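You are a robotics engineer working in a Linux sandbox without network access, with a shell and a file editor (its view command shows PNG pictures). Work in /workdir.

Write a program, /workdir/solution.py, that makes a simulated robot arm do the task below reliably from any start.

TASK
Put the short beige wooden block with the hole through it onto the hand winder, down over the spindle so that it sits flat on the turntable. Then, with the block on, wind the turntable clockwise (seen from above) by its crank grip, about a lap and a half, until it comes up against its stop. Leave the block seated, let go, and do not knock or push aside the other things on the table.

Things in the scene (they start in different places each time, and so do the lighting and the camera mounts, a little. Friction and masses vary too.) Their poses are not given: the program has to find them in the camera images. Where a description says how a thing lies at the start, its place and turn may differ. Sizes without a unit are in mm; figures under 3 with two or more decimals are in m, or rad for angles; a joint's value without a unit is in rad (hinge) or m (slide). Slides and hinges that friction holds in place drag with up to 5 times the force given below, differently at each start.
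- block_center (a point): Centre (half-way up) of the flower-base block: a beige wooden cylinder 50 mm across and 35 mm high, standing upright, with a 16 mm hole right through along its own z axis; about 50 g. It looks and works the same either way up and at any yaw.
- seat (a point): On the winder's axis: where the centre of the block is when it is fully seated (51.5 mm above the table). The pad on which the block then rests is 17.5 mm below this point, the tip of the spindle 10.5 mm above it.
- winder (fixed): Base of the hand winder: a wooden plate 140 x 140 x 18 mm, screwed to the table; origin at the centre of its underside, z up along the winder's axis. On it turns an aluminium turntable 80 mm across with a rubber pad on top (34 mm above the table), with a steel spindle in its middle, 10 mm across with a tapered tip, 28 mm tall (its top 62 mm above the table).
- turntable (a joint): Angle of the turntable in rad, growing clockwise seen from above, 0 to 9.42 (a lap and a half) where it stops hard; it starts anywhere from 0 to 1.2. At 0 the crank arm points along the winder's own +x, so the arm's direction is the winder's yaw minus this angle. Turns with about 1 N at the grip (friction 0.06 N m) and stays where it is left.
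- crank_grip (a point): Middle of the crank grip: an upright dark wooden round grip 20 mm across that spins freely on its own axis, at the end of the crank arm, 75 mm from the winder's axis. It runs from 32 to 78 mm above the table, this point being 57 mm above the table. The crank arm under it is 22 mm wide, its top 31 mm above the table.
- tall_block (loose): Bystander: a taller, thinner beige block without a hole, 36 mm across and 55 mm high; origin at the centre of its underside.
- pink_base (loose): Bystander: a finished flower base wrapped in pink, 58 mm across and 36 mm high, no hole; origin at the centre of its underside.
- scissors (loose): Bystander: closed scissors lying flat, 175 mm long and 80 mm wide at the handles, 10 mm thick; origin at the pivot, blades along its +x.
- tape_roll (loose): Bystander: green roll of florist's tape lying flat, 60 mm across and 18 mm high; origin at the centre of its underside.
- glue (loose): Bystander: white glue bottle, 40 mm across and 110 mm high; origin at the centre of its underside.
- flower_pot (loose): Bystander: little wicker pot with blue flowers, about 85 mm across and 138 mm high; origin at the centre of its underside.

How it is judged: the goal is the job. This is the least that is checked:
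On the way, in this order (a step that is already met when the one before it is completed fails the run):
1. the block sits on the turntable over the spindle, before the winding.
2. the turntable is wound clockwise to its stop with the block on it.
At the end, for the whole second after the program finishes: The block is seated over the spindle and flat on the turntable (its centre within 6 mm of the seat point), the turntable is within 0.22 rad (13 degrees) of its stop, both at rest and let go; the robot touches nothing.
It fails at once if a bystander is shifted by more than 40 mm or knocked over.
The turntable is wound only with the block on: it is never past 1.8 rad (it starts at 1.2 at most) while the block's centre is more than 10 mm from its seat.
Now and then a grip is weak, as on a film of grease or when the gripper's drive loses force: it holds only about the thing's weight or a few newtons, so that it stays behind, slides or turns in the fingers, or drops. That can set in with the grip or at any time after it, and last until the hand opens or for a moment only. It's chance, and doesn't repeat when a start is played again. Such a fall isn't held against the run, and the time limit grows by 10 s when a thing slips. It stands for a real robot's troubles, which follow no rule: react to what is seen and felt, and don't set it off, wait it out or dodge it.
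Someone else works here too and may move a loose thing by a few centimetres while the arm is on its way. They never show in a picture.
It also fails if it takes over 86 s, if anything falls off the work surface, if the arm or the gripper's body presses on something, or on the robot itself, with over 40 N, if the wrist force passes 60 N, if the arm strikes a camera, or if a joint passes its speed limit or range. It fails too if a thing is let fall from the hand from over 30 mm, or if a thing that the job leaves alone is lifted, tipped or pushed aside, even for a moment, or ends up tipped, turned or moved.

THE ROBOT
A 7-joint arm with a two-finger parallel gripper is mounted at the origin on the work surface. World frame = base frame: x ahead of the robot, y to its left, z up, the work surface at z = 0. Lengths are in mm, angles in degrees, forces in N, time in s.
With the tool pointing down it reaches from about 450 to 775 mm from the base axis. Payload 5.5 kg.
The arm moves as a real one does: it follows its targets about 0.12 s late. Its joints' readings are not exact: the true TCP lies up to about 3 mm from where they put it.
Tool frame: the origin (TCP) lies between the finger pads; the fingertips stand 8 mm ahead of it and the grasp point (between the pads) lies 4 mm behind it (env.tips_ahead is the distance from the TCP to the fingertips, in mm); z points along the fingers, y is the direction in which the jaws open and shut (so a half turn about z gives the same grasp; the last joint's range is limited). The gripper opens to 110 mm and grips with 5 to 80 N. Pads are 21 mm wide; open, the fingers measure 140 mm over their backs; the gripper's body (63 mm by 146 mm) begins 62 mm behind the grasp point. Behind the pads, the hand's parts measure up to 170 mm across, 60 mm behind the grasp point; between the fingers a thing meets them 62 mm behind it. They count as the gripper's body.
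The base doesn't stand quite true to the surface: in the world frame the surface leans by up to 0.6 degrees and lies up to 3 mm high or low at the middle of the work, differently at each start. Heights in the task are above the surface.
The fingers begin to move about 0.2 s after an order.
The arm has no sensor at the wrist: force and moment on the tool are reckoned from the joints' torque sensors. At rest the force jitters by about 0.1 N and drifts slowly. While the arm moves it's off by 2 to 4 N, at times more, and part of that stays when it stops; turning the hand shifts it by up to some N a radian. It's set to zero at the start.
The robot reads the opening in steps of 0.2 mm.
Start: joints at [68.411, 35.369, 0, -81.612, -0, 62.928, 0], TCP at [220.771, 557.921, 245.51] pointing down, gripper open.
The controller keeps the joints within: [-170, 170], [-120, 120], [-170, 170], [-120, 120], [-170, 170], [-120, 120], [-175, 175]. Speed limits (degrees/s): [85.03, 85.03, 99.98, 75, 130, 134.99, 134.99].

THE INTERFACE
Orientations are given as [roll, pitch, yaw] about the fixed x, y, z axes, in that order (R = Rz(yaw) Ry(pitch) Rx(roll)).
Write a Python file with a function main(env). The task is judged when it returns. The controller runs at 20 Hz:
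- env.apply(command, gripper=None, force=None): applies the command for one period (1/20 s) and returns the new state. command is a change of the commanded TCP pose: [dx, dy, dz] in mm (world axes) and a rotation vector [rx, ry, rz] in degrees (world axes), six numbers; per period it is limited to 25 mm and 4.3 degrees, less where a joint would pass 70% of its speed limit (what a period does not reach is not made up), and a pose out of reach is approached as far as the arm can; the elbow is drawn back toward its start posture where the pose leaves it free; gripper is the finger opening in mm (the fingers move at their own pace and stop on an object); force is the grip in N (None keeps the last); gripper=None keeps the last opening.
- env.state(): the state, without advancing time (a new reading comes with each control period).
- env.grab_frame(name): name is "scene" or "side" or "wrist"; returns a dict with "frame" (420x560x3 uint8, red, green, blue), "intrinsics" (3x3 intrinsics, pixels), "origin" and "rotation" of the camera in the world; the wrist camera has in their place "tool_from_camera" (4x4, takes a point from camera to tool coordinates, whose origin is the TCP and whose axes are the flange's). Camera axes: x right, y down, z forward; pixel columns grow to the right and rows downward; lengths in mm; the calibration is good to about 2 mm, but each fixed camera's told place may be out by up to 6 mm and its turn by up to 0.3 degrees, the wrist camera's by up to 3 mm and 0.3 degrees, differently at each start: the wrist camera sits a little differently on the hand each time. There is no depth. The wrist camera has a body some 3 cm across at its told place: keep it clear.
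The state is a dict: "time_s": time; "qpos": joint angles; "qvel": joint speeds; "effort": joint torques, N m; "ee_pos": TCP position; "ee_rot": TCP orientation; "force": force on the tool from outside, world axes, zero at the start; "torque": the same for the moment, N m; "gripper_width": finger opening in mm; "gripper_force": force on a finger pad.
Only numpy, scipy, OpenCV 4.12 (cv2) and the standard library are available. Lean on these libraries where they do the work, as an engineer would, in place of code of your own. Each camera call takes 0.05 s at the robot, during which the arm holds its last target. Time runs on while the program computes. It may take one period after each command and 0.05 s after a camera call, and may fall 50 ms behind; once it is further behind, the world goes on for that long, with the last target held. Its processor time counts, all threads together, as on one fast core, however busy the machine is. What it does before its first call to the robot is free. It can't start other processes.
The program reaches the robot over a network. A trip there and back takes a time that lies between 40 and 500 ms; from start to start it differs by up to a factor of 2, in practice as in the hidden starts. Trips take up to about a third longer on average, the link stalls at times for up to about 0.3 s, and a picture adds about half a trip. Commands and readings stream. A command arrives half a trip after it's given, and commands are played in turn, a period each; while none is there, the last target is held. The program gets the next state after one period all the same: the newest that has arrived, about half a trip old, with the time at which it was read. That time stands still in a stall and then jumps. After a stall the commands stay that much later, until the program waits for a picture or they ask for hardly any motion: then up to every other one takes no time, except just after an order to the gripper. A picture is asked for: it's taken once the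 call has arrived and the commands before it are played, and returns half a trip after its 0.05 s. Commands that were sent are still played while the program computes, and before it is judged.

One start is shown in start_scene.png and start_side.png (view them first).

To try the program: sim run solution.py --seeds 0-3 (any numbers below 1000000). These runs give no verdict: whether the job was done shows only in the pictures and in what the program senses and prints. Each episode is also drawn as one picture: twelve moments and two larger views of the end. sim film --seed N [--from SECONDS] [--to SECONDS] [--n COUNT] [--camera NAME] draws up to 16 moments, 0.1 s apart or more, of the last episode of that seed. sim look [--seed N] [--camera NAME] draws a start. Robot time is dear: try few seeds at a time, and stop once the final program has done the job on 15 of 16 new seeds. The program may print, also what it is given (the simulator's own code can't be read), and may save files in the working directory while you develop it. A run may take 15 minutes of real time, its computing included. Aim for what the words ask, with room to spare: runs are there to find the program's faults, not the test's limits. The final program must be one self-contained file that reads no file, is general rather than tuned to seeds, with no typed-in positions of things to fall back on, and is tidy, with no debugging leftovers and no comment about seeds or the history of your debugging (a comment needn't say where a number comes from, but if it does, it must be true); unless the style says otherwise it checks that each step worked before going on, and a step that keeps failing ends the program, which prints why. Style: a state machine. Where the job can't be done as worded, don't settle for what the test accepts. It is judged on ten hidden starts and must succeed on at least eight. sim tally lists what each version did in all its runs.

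View /workdir/start_scene.png

View /workdir/start_side.png

```bash
cd /workdir; ls -la; sim --help; sim run --help; sim look --help; sim film --help; nproc; python3 -V
```

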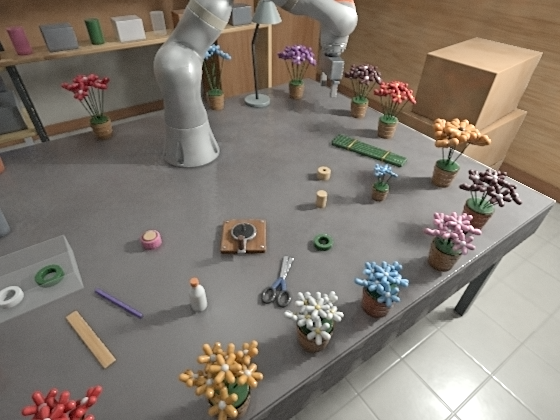

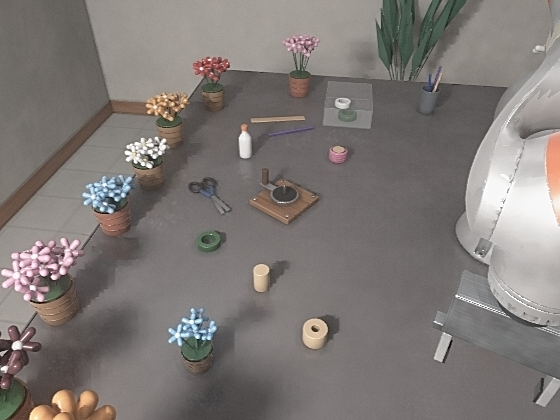

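```text
total 688
drwxr-xr-x  3 agent agent   4096 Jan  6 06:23 .
drwxr-xr-x 23 root  root    4096 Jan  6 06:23 ..
drwxr-xr-x  2 agent agent   4096 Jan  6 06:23 pics
-rw-r--r--  1 agent agent 357454 Jan  1  1970 start_scene.png
-rw-r--r--  1 agent agent 328491 Jan  1  1970 start_side.png
usage: sim [-h] {run,look,film,tally} ...

positional arguments:
  {run,look,film,tally}

options:
  -h, --help            show this help message and exit
usage: sim run [-h] [--seeds SEEDS] [--film] program

positional arguments:
  program

options:
  -h, --help     show this help message and exit
  --seeds SEEDS
  --film
usage: sim look [-h] [--seed SEED] [--camera CAMERA]

options:
  -h, --help       show this help message and exit
  --seed SEED
  --camera CAMERA
usage: sim film [-h] [--seed SEED] [--from START] [--to STOP] [--n N]
                [--camera CAMERA]

options:
  -h, --help       show this help message and exit
  --seed SEED
  --from START
  --to STOP
  --n N
  --camera CAMERA
4
Python 3.13.15
```

```bash
cd /workdir; for s in 1 2 3 4 5 6; do sim look --seed $s; done; sim look --seed 1 --camera wrist; ls pics; sim tally
```

```text
picture: /workdir/pics/look_1.png
picture: /workdir/pics/look_2.png
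picture: /workdir/pics/look_3.png
picture: /workdir/pics/look_4.png
picture: /workdir/pics/look_5.png
picture: /workdir/pics/look_6.png
picture: /workdir/pics/look_7.png
look_1.png
look_2.png
look_3.png
look_4.png
look_5.png
look_6.png
look_7.png
no runs yet
```

```bash
cd /workdir; python3 -c "
import cv2,numpy as np
im=[cv2.imread(f'pics/look_{i}.png') for i in range(1,8)]
print([i.shape for i in im])
cv2.imwrite('m.png',np.vstack([np.hstack(im[0:3]),np.hstack(im[3:6])]))
"
```

View /workdir/m.png

View /workdir/pics/look_7.png

```text
[(420, 560, 3), (420, 560, 3), (420, 560, 3), (420, 560, 3), (420, 560, 3), (420, 560, 3), (420, 560, 3)]
```

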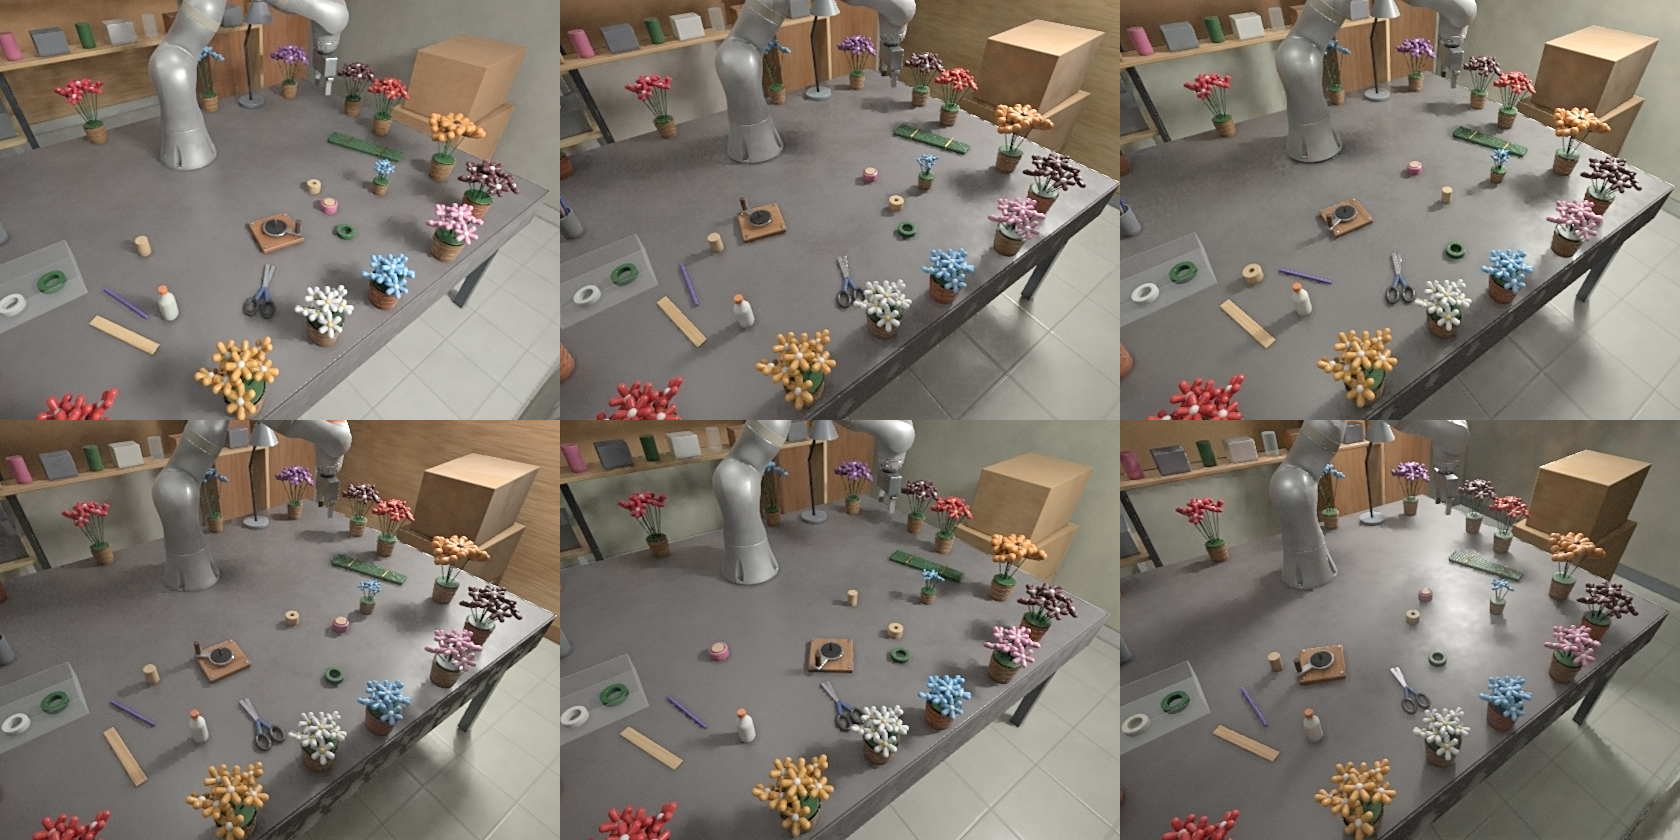

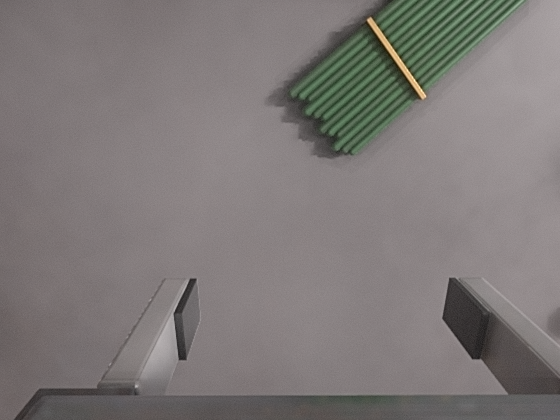

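```bash
cd /workdir; mkdir -p data; cat > probe.py <<'E'
import numpy as np, pickle, time
from scipy.spatial.transform import Rotation as R
def main(env):
    np.set_printoptions(precision=2,suppress=True)
    s=env.state(); print(s, env.tips_ahead)
    out={}
    for n in ['scene','side','wrist']:
        f=env.grab_frame(n); out[n]=(f,env.state()); print(n,{k:v for k,v in f.items() if k!='frame'}, env.state()['time_s'])
    pickle.dump(out,open('data/probe0.pkl','wb'))
E
sim run probe.py --seeds 0
```

```text
seed 0: ran (1.91 s)
  peaks (forces smoothed over 0.04 s; joint_speed as a share of its limit): {'wrist_N': 0.03, 'joint_speed': 0.0}
  printed:
    {'time_s': 0.0, 'qpos': array([ 68.41,  35.37,   0.  , -81.61,  -0.  ,  62.93,   0.  ]), 'qvel': array([-0.04, -0.02, -0.03, -0.  ,  0.03,  0.07, -0.  ]), 'effort': array([ -0.17, -60.4 ,  -0.58,  24.59,  -0.65,   0.03,   0.02]), 'ee_pos': array([220.77, 557.93, 245.51]), 'ee_rot': array([ 180.  ,    0.09, -111.59]), 'force': array([0., 0., 0.]), 'torque': array([-0., -0., -0.]), 'gripper_force': 0.0, 'gripper_width': 110.594} 8.0
    scene {'intrinsics': array([[347.49,   0.  , 278.1 ],
           [  0.  , 347.49, 206.75],
           [  0.  ,   0.  ,   1.  ]]), 'origin': array([1283.08, -452.78,  834.46]), 'rotation': array([-131.47,   -0.42,   54.76])} 0.1417
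    side {'intrinsics': array([[446.52,   0.  , 282.29],
           [  0.  , 446.52, 206.5 ],
           [  0.  ,   0.  ,   1.  ]]), 'origin': array([445.05, 925.6 , 777.45]), 'rotation': array([-128.58,   -0.89, -170.19])} 0.3583
    wrist {'intrinsics': array([[352.62,   0.  , 277.35],
           [  0.  , 352.62, 216.97],
           [  0.  ,   0.  ,   1.  ]]), 'tool_from_camera': array([[   0.  ,    0.95,    0.33,  -83.59],
           [  -1.  ,    0.  ,    0.  ,   21.79],
           [   0.  ,   -0.33,    0.95, -129.72],
           [   0.  ,    0.  ,    0.  ,    1.  ]])} 0.55
1 run
```

```bash
cd /workdir; cat > t0.py <<'E'
import pickle,cv2,numpy as np
from scipy.spatial.transform import Rotation as R
d=pickle.load(open('data/probe0.pkl','rb'))
o=[]
for n in ['scene','side']:
    f=d[n][0];Rm=R.from_euler('xyz',f['rotation'],degrees=True).as_matrix()
    X,Y=np.meshgrid(np.arange(200,1000,1.),np.arange(-600,600,1.),indexing='ij')
    P=np.stack([X,Y,X*0+18],-1)-f['origin']; c=P@Rm@f['intrinsics'].T; uv=(c[...,:2]/c[...,2:]).astype('f4')
    o.append(cv2.remap(f['frame'],uv[...,0],uv[...,1],cv2.INTER_CUBIC)[...,::-1])
cv2.imwrite('m.png',np.vstack(o))
E
python3 t0.py
```

View /workdir/m.png

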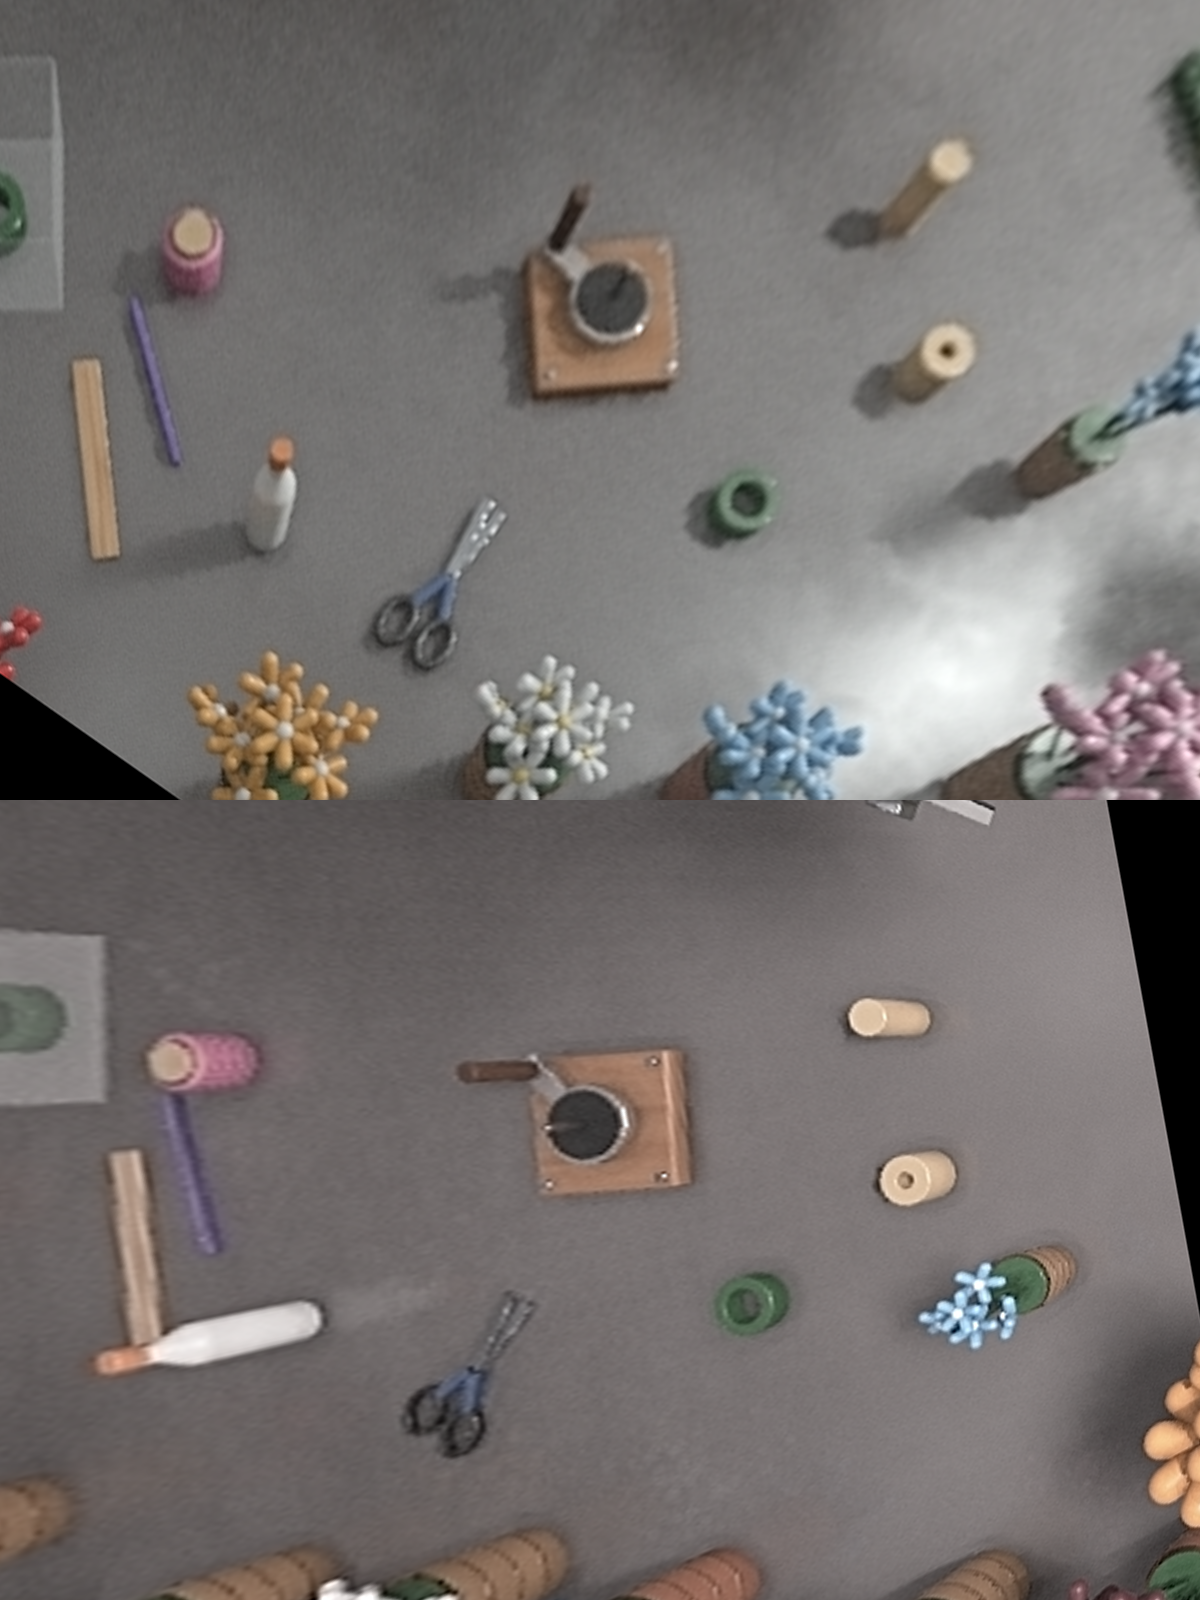

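```bash
cd /workdir; cat > probe.py <<'E'
import numpy as np, pickle, cv2, os
from scipy.spatial.transform import Rotation as R
def rect(f,z,xs,ys):
    Rm=R.from_euler('xyz',f['rotation'],degrees=True).as_matrix()
    X,Y=np.meshgrid(xs,ys,indexing='ij')
    c=(np.stack([X,Y,X*0+z],-1)-f['origin'])@Rm@f['intrinsics'].T; uv=(c[...,:2]/c[...,2:]).astype('f4')
    return cv2.remap(f['frame'],uv[...,0],uv[...,1],cv2.INTER_LINEAR).astype('f4')
def ring(im,a,b,res=2):
    n=int(b/res)+1; r=np.hypot(*np.mgrid[-n:n+1,-n:n+1])*res; k=((r>=a)&(r<=b)).astype('f4'); return cv2.filter2D(im,-1,k/k.sum())
def warm(im):
    r,g,b=im[...,0],im[...,1],im[...,2]
    return np.clip((np.minimum(r-b,3*(g-b)))/(r+20)/0.2,0,1)*(r>g)
def coarse(fs):
    xs=np.arange(300,820,2.);ys=np.arange(-560,560,2.)
    sw=0;sb=0
    for f in fs:
        a=rect(f,18,xs,ys);b=rect(f,35,xs,ys)
        sw=sw+ring(warm(a),48,68)-ring(warm(b),0,34)
        L=b.mean(-1); w=warm(b)
        s=ring(w,11,22)*(1-ring(L,0,6)/ring(L,11,22))*(1-ring(w,30,40))*ring(L,11,22)/150
        sb=sb+cv2.dilate(s,np.ones((7,7)))
    o=[]
    for s in (sw,sb):
        s=cv2.GaussianBlur(s,(0,0),2);i,j=np.unravel_index(s.argmax(),s.shape);o.append(np.array([xs[i],ys[j]]))
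    return o
def main(env):
    np.set_printoptions(precision=2,suppress=True)
    out={}
    s=env.state(); cur=[s['ee_pos'].copy(),R.from_euler('xyz',s['ee_rot'],degrees=True)]
    def move(p,yaw):
        p=np.array(p,float);p0,r0=cur; r1=R.from_euler('xyz',[180,0,yaw],degrees=True); rv=(r1*r0.inv()).as_rotvec(degrees=True)
        pol=lambda p:np.array([np.hypot(*p[:2]),np.arctan2(p[1],p[0]),p[2]])
        a,b=pol(p0),pol(p); T=max(np.linalg.norm(p-p0)/200,np.linalg.norm(rv)/45,.5);n=int(T*20)+1;last=p0;ls=0
        for i in range(1,n+1):
            u=.5-.5*np.cos(np.pi*i/n);q=a+(b-a)*u;q=np.array([q[0]*np.cos(q[1]),q[0]*np.sin(q[1]),q[2]])
            env.apply(np.r_[q-last,rv*(u-ls)]);last=q;ls=u
        cur[:]=p,r1
        log=[]
        for i in range(16):
            s=env.apply(np.zeros(6));log.append(round(float(np.linalg.norm(s['ee_pos']-p)),2))
        print(s['time_s'],log,s['ee_pos']-p,s['ee_rot'],s['force'])
    def pic(k,n='wrist'):
        f=env.grab_frame(n);out[k]=(f,env.state())
    pic('scene','scene');pic('side','side')
    w,b=coarse([out['scene'][0],out['side'][0]]);print(w,b);out['w']=w;out['b']=b
    def over(p,z,back,k):
        az=np.arctan2(p[1],p[0]);move([*(p-back*np.array([np.cos(az),np.sin(az)])),z],np.degrees(az)+180);pic(k)
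    over(b,200,20,'b1');over(b,100,20,'b2');over(b,200,20,'b3');over(w,200,40,'w1');over(w,120,40,'w2');over(w,120,0,'w3')
    k=len([f for f in os.listdir('data') if f.startswith('h')])
    pickle.dump(out,open(f'data/h{int(w[0])}_{int(w[1])}.pkl','wb'))
E
sim run probe.py --seeds 1-3; sim run probe.py --seeds 6; ls data
```

```text
seed 1: ran (13.92 s, 0.12 s of it while the program computed)
  peaks (forces smoothed over 0.04 s; joint_speed as a share of its limit): {'wrist_N': 2.94, 'joint_speed': 0.3}
  printed:
    [626.  16.] [518. 272.]
    3.3917 [11.68, 8.59, 4.45, 2.11, 0.85, 0.27, 0.12, 0.04, 0.02, 0.0, 0.01, 0.01, 0.0, 0.01, 0.0, 0.01] [ 0.01 -0.01  0.  ] [-180.     0.  -152.3] [-3.95  0.75  0.05]
    5.0333 [31.59, 20.19, 12.42, 5.21, 2.1, 0.81, 0.43, 0.2, 0.06, 0.02, 0.01, 0.0, 0.01, 0.01, 0.0, 0.01] [0. 0. 0.] [ 180.     0.  -152.3] [-2.96 -0.6   0.21]
    6.65 [27.64, 16.86, 11.11, 6.78, 2.83, 0.58, 0.23, 0.09, 0.04, 0.02, 0.01, 0.01, 0.0, 0.0, 0.01, 0.01] [ 0.  0. -0.] [ 180.     0.  -152.3] [-3.75  0.42 -0.97]
    9.075 [15.15, 10.93, 4.74, 2.08, 1.52, 0.34, 0.1, 0.05, 0.02, 0.01, 0.01, 0.01, 0.01, 0.0, 0.0, 0.0] [-0. -0. -0.] [ 180.     -0.   -178.54] [-5.69  1.11  0.41]
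    10.6917 [23.69, 16.17, 7.95, 4.14, 1.66, 0.54, 0.21, 0.14, 0.03, 0.02, 0.01, 0.01, 0.01, 0.01, 0.01, 0.0] [-0.  0.  0.] [-180.      0.   -178.54] [-3.67 -0.08  0.8 ]
    12.3 [11.89, 7.07, 3.85, 2.33, 0.74, 0.31, 0.13, 0.06, 0.03, 0.01, 0.01, 0.01, 0.0, 0.0, 0.01, 0.01] [-0.   -0.01 -0.  ] [-180.      0.   -178.54] [-5.63 -0.31 -0.89]
seed 2: ran (15.12 s, 0.12 s of it while the program computed)
  peaks (forces smoothed over 0.04 s; joint_speed as a share of its limit): {'wrist_N': 2.95, 'joint_speed': 0.41}; upsets: ['block was moved 19 mm at 3.0 s']
  printed:
    [ 460. -180.] [660. 242.]
    4.0083 [5.48, 2.55, 1.09, 0.48, 0.13, 0.05, 0.02, 0.01, 0.01, 0.01, 0.01, 0.01, 0.01, 0.01, 0.01, 0.01] [ 0.01 -0.    0.  ] [-180.      0.   -159.86] [ 0.48 -1.72  0.68]
    5.5333 [29.6, 29.6, 29.6, 1.67, 0.62, 0.2, 0.1, 0.04, 0.02, 0.0, 0.0, 0.01, 0.02, 0.01, 0.01, 0.0] [0. 0. 0.] [ 180.      0.   -159.86] [-0.8  -1.4   0.44]
    7.1833 [18.41, 11.01, 5.02, 1.97, 0.63, 0.24, 0.12, 0.05, 0.02, 0.01, 0.01, 0.01, 0.01, 0.01, 0.01, 0.01] [ 0.01  0.   -0.  ] [ 180.      0.   -159.86] [-1.07 -1.2  -0.73]
    10.4583 [12.13, 2.54, 1.35, 0.72, 0.36, 0.12, 0.06, 0.02, 0.01, 0.01, 0.0, 0.01, 0.01, 0.01, 0.01, 0.0] [ 0. -0. -0.] [-180.      0.    158.63] [-2.1  -1.43 -1.27]
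    12.075 [13.52, 7.09, 4.19, 1.29, 0.51, 0.21, 0.09, 0.05, 0.02, 0.01, 0.01, 0.01, 0.01, 0.0, 0.01, 0.01] [0.01 0.   0.  ] [180.     0.   158.63] [-2.34 -2.07 -0.12]
    13.6 [7.36, 3.97, 1.61, 0.78, 0.32, 0.11, 0.04, 0.03, 0.0, 0.01, 0.01, 0.01, 0.01, 0.01, 0.01, 0.01] [ 0.01 -0.    0.  ] [180.     0.   158.63] [-2.78 -1.68 -0.29]
seed 3: ran (17.17 s, 0.12 s of it while the program computed)
  peaks (forces smoothed over 0.04 s; joint_speed as a share of its limit): {'wrist_N': 3.36, 'joint_speed': 0.55}; upsets: ['block was moved 25 mm at 4.5 s']
  printed:
    [ 488. -112.] [ 552. -446.]
    6.4917 [3.22, 1.92, 0.64, 0.29, 0.11, 0.03, 0.0, 0.01, 0.0, 0.01, 0.0, 0.01, 0.01, 0.01, 0.0, 0.01] [-0.   -0.01 -0.  ] [-180.     -0.    141.06] [ 0.67 -2.41 -1.75]
    8.0333 [18.45, 11.12, 11.12, 1.67, 0.62, 0.23, 0.09, 0.04, 0.02, 0.01, 0.01, 0.01, 0.0, 0.01, 0.01, 0.01] [-0.   -0.01  0.  ] [-180.      0.    141.06] [-0.65 -3.44 -1.5 ]
    9.5833 [18.41, 11.01, 5.79, 2.31, 0.74, 0.24, 0.1, 0.04, 0.02, 0.01, 0.01, 0.01, 0.01, 0.0, 0.01, 0.01] [ 0.   -0.   -0.01] [-180.     -0.    141.06] [-0.24 -2.56 -2.26]
    12.3083 [11.44, 6.39, 2.96, 1.36, 0.66, 0.26, 0.11, 0.04, 0.02, 0.02, 0.0, 0.0, 0.0, 0.0, 0.01, 0.0] [-0. -0. -0.] [-180.      0.    167.07] [ 0.19 -3.18 -2.26]
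    13.9167 [16.55, 10.07, 5.07, 2.56, 1.02, 0.35, 0.12, 0.06, 0.03, 0.02, 0.02, 0.01, 0.01, 0.0, 0.01, 0.01] [0. 0. 0.] [-180.      0.    167.07] [ 0.32 -1.8  -1.78]
    15.4833 [7.42, 3.71, 1.96, 0.83, 0.34, 0.29, 0.29, 0.29, 0.29, 0.01, 0.01, 0.0, 0.0, 0.01, 0.0, 0.0] [-0.  0. -0.] [-180.      0.    167.07] [-1.13 -2.86 -1.87]
seed 1 drawn, picture: /workdir/pics/film_4_1.png
seed 2 drawn, picture: /workdir/pics/film_4_2.png
seed 3 drawn, picture: /workdir/pics/film_4_3.png
3 run
seed 6: ran (14.57 s, 0.11 s of it while the program computed)
  peaks (forces smoothed over 0.04 s; joint_speed as a share of its limit): {'wrist_N': 3.33, 'joint_speed': 0.35}
  printed:
    /workdir/probe.py:20: RuntimeWarning: invalid value encountered in divide
      s=ring(w,11,22)*(1-ring(L,0,6)/ring(L,11,22))*(1-ring(w,30,40))*ring(L,11,22)/150
    [ 530. -204.] [300. 526.]
    1.775 [34.43, 34.43, 34.43, 34.43, 2.35, 2.11, 1.65, 0.71, 0.37, 0.11, 0.04, 0.01, 0.01, 0.01, 0.01, 0.01] [ 0.  0. -0.] [ 180.     0.  -119.7] [-1.28  0.25  2.02]
    3.5333 [21.91, 12.39, 5.19, 2.07, 0.93, 0.31, 0.12, 0.05, 0.02, 0.01, 0.0, 0.01, 0.01, 0.01, 0.01, 0.01] [-0.    0.   -0.01] [ 180.     0.  -119.7] [ 0.87 -0.41  1.16]
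    5.0833 [21.49, 12.24, 5.84, 2.39, 1.08, 0.36, 0.16, 0.06, 0.03, 0.02, 0.01, 0.01, 0.01, 0.01, 0.01, 0.01] [-0.    0.01 -0.  ] [ 180.     0.  -119.7] [-0.71 -1.6  -0.69]
    9.725 [4.27, 2.34, 1.08, 0.44, 0.16, 0.06, 0.02, 0.02, 0.01, 0.01, 0.01, 0.01, 0.01, 0.01, 0.01, 0.01] [-0. -0. -0.] [180.     0.   158.95] [ 2.17 -5.6  -0.43]
    11.275 [26.99, 26.99, 4.83, 2.7, 0.77, 0.35, 0.14, 0.07, 0.02, 0.02, 0.01, 0.01, 0.01, 0.01, 0.01, 0.01] [-0.    0.01 -0.01] [180.     0.   158.95] [-0.49 -5.34  1.25]
    12.9 [8.58, 4.39, 3.08, 3.08, 3.08, 0.16, 0.07, 0.04, 0.02, 0.02, 0.01, 0.01, 0.0, 0.01, 0.02, 0.01] [-0.01 -0.   -0.01] [180.     0.   158.95] [ 0.71 -6.53  1.46]
seed 6 drawn, picture: /workdir/pics/film_5_6.png
1 run
h460_-180.pkl
h488_-112.pkl
h530_-204.pkl
h626_16.pkl
probe0.pkl
```

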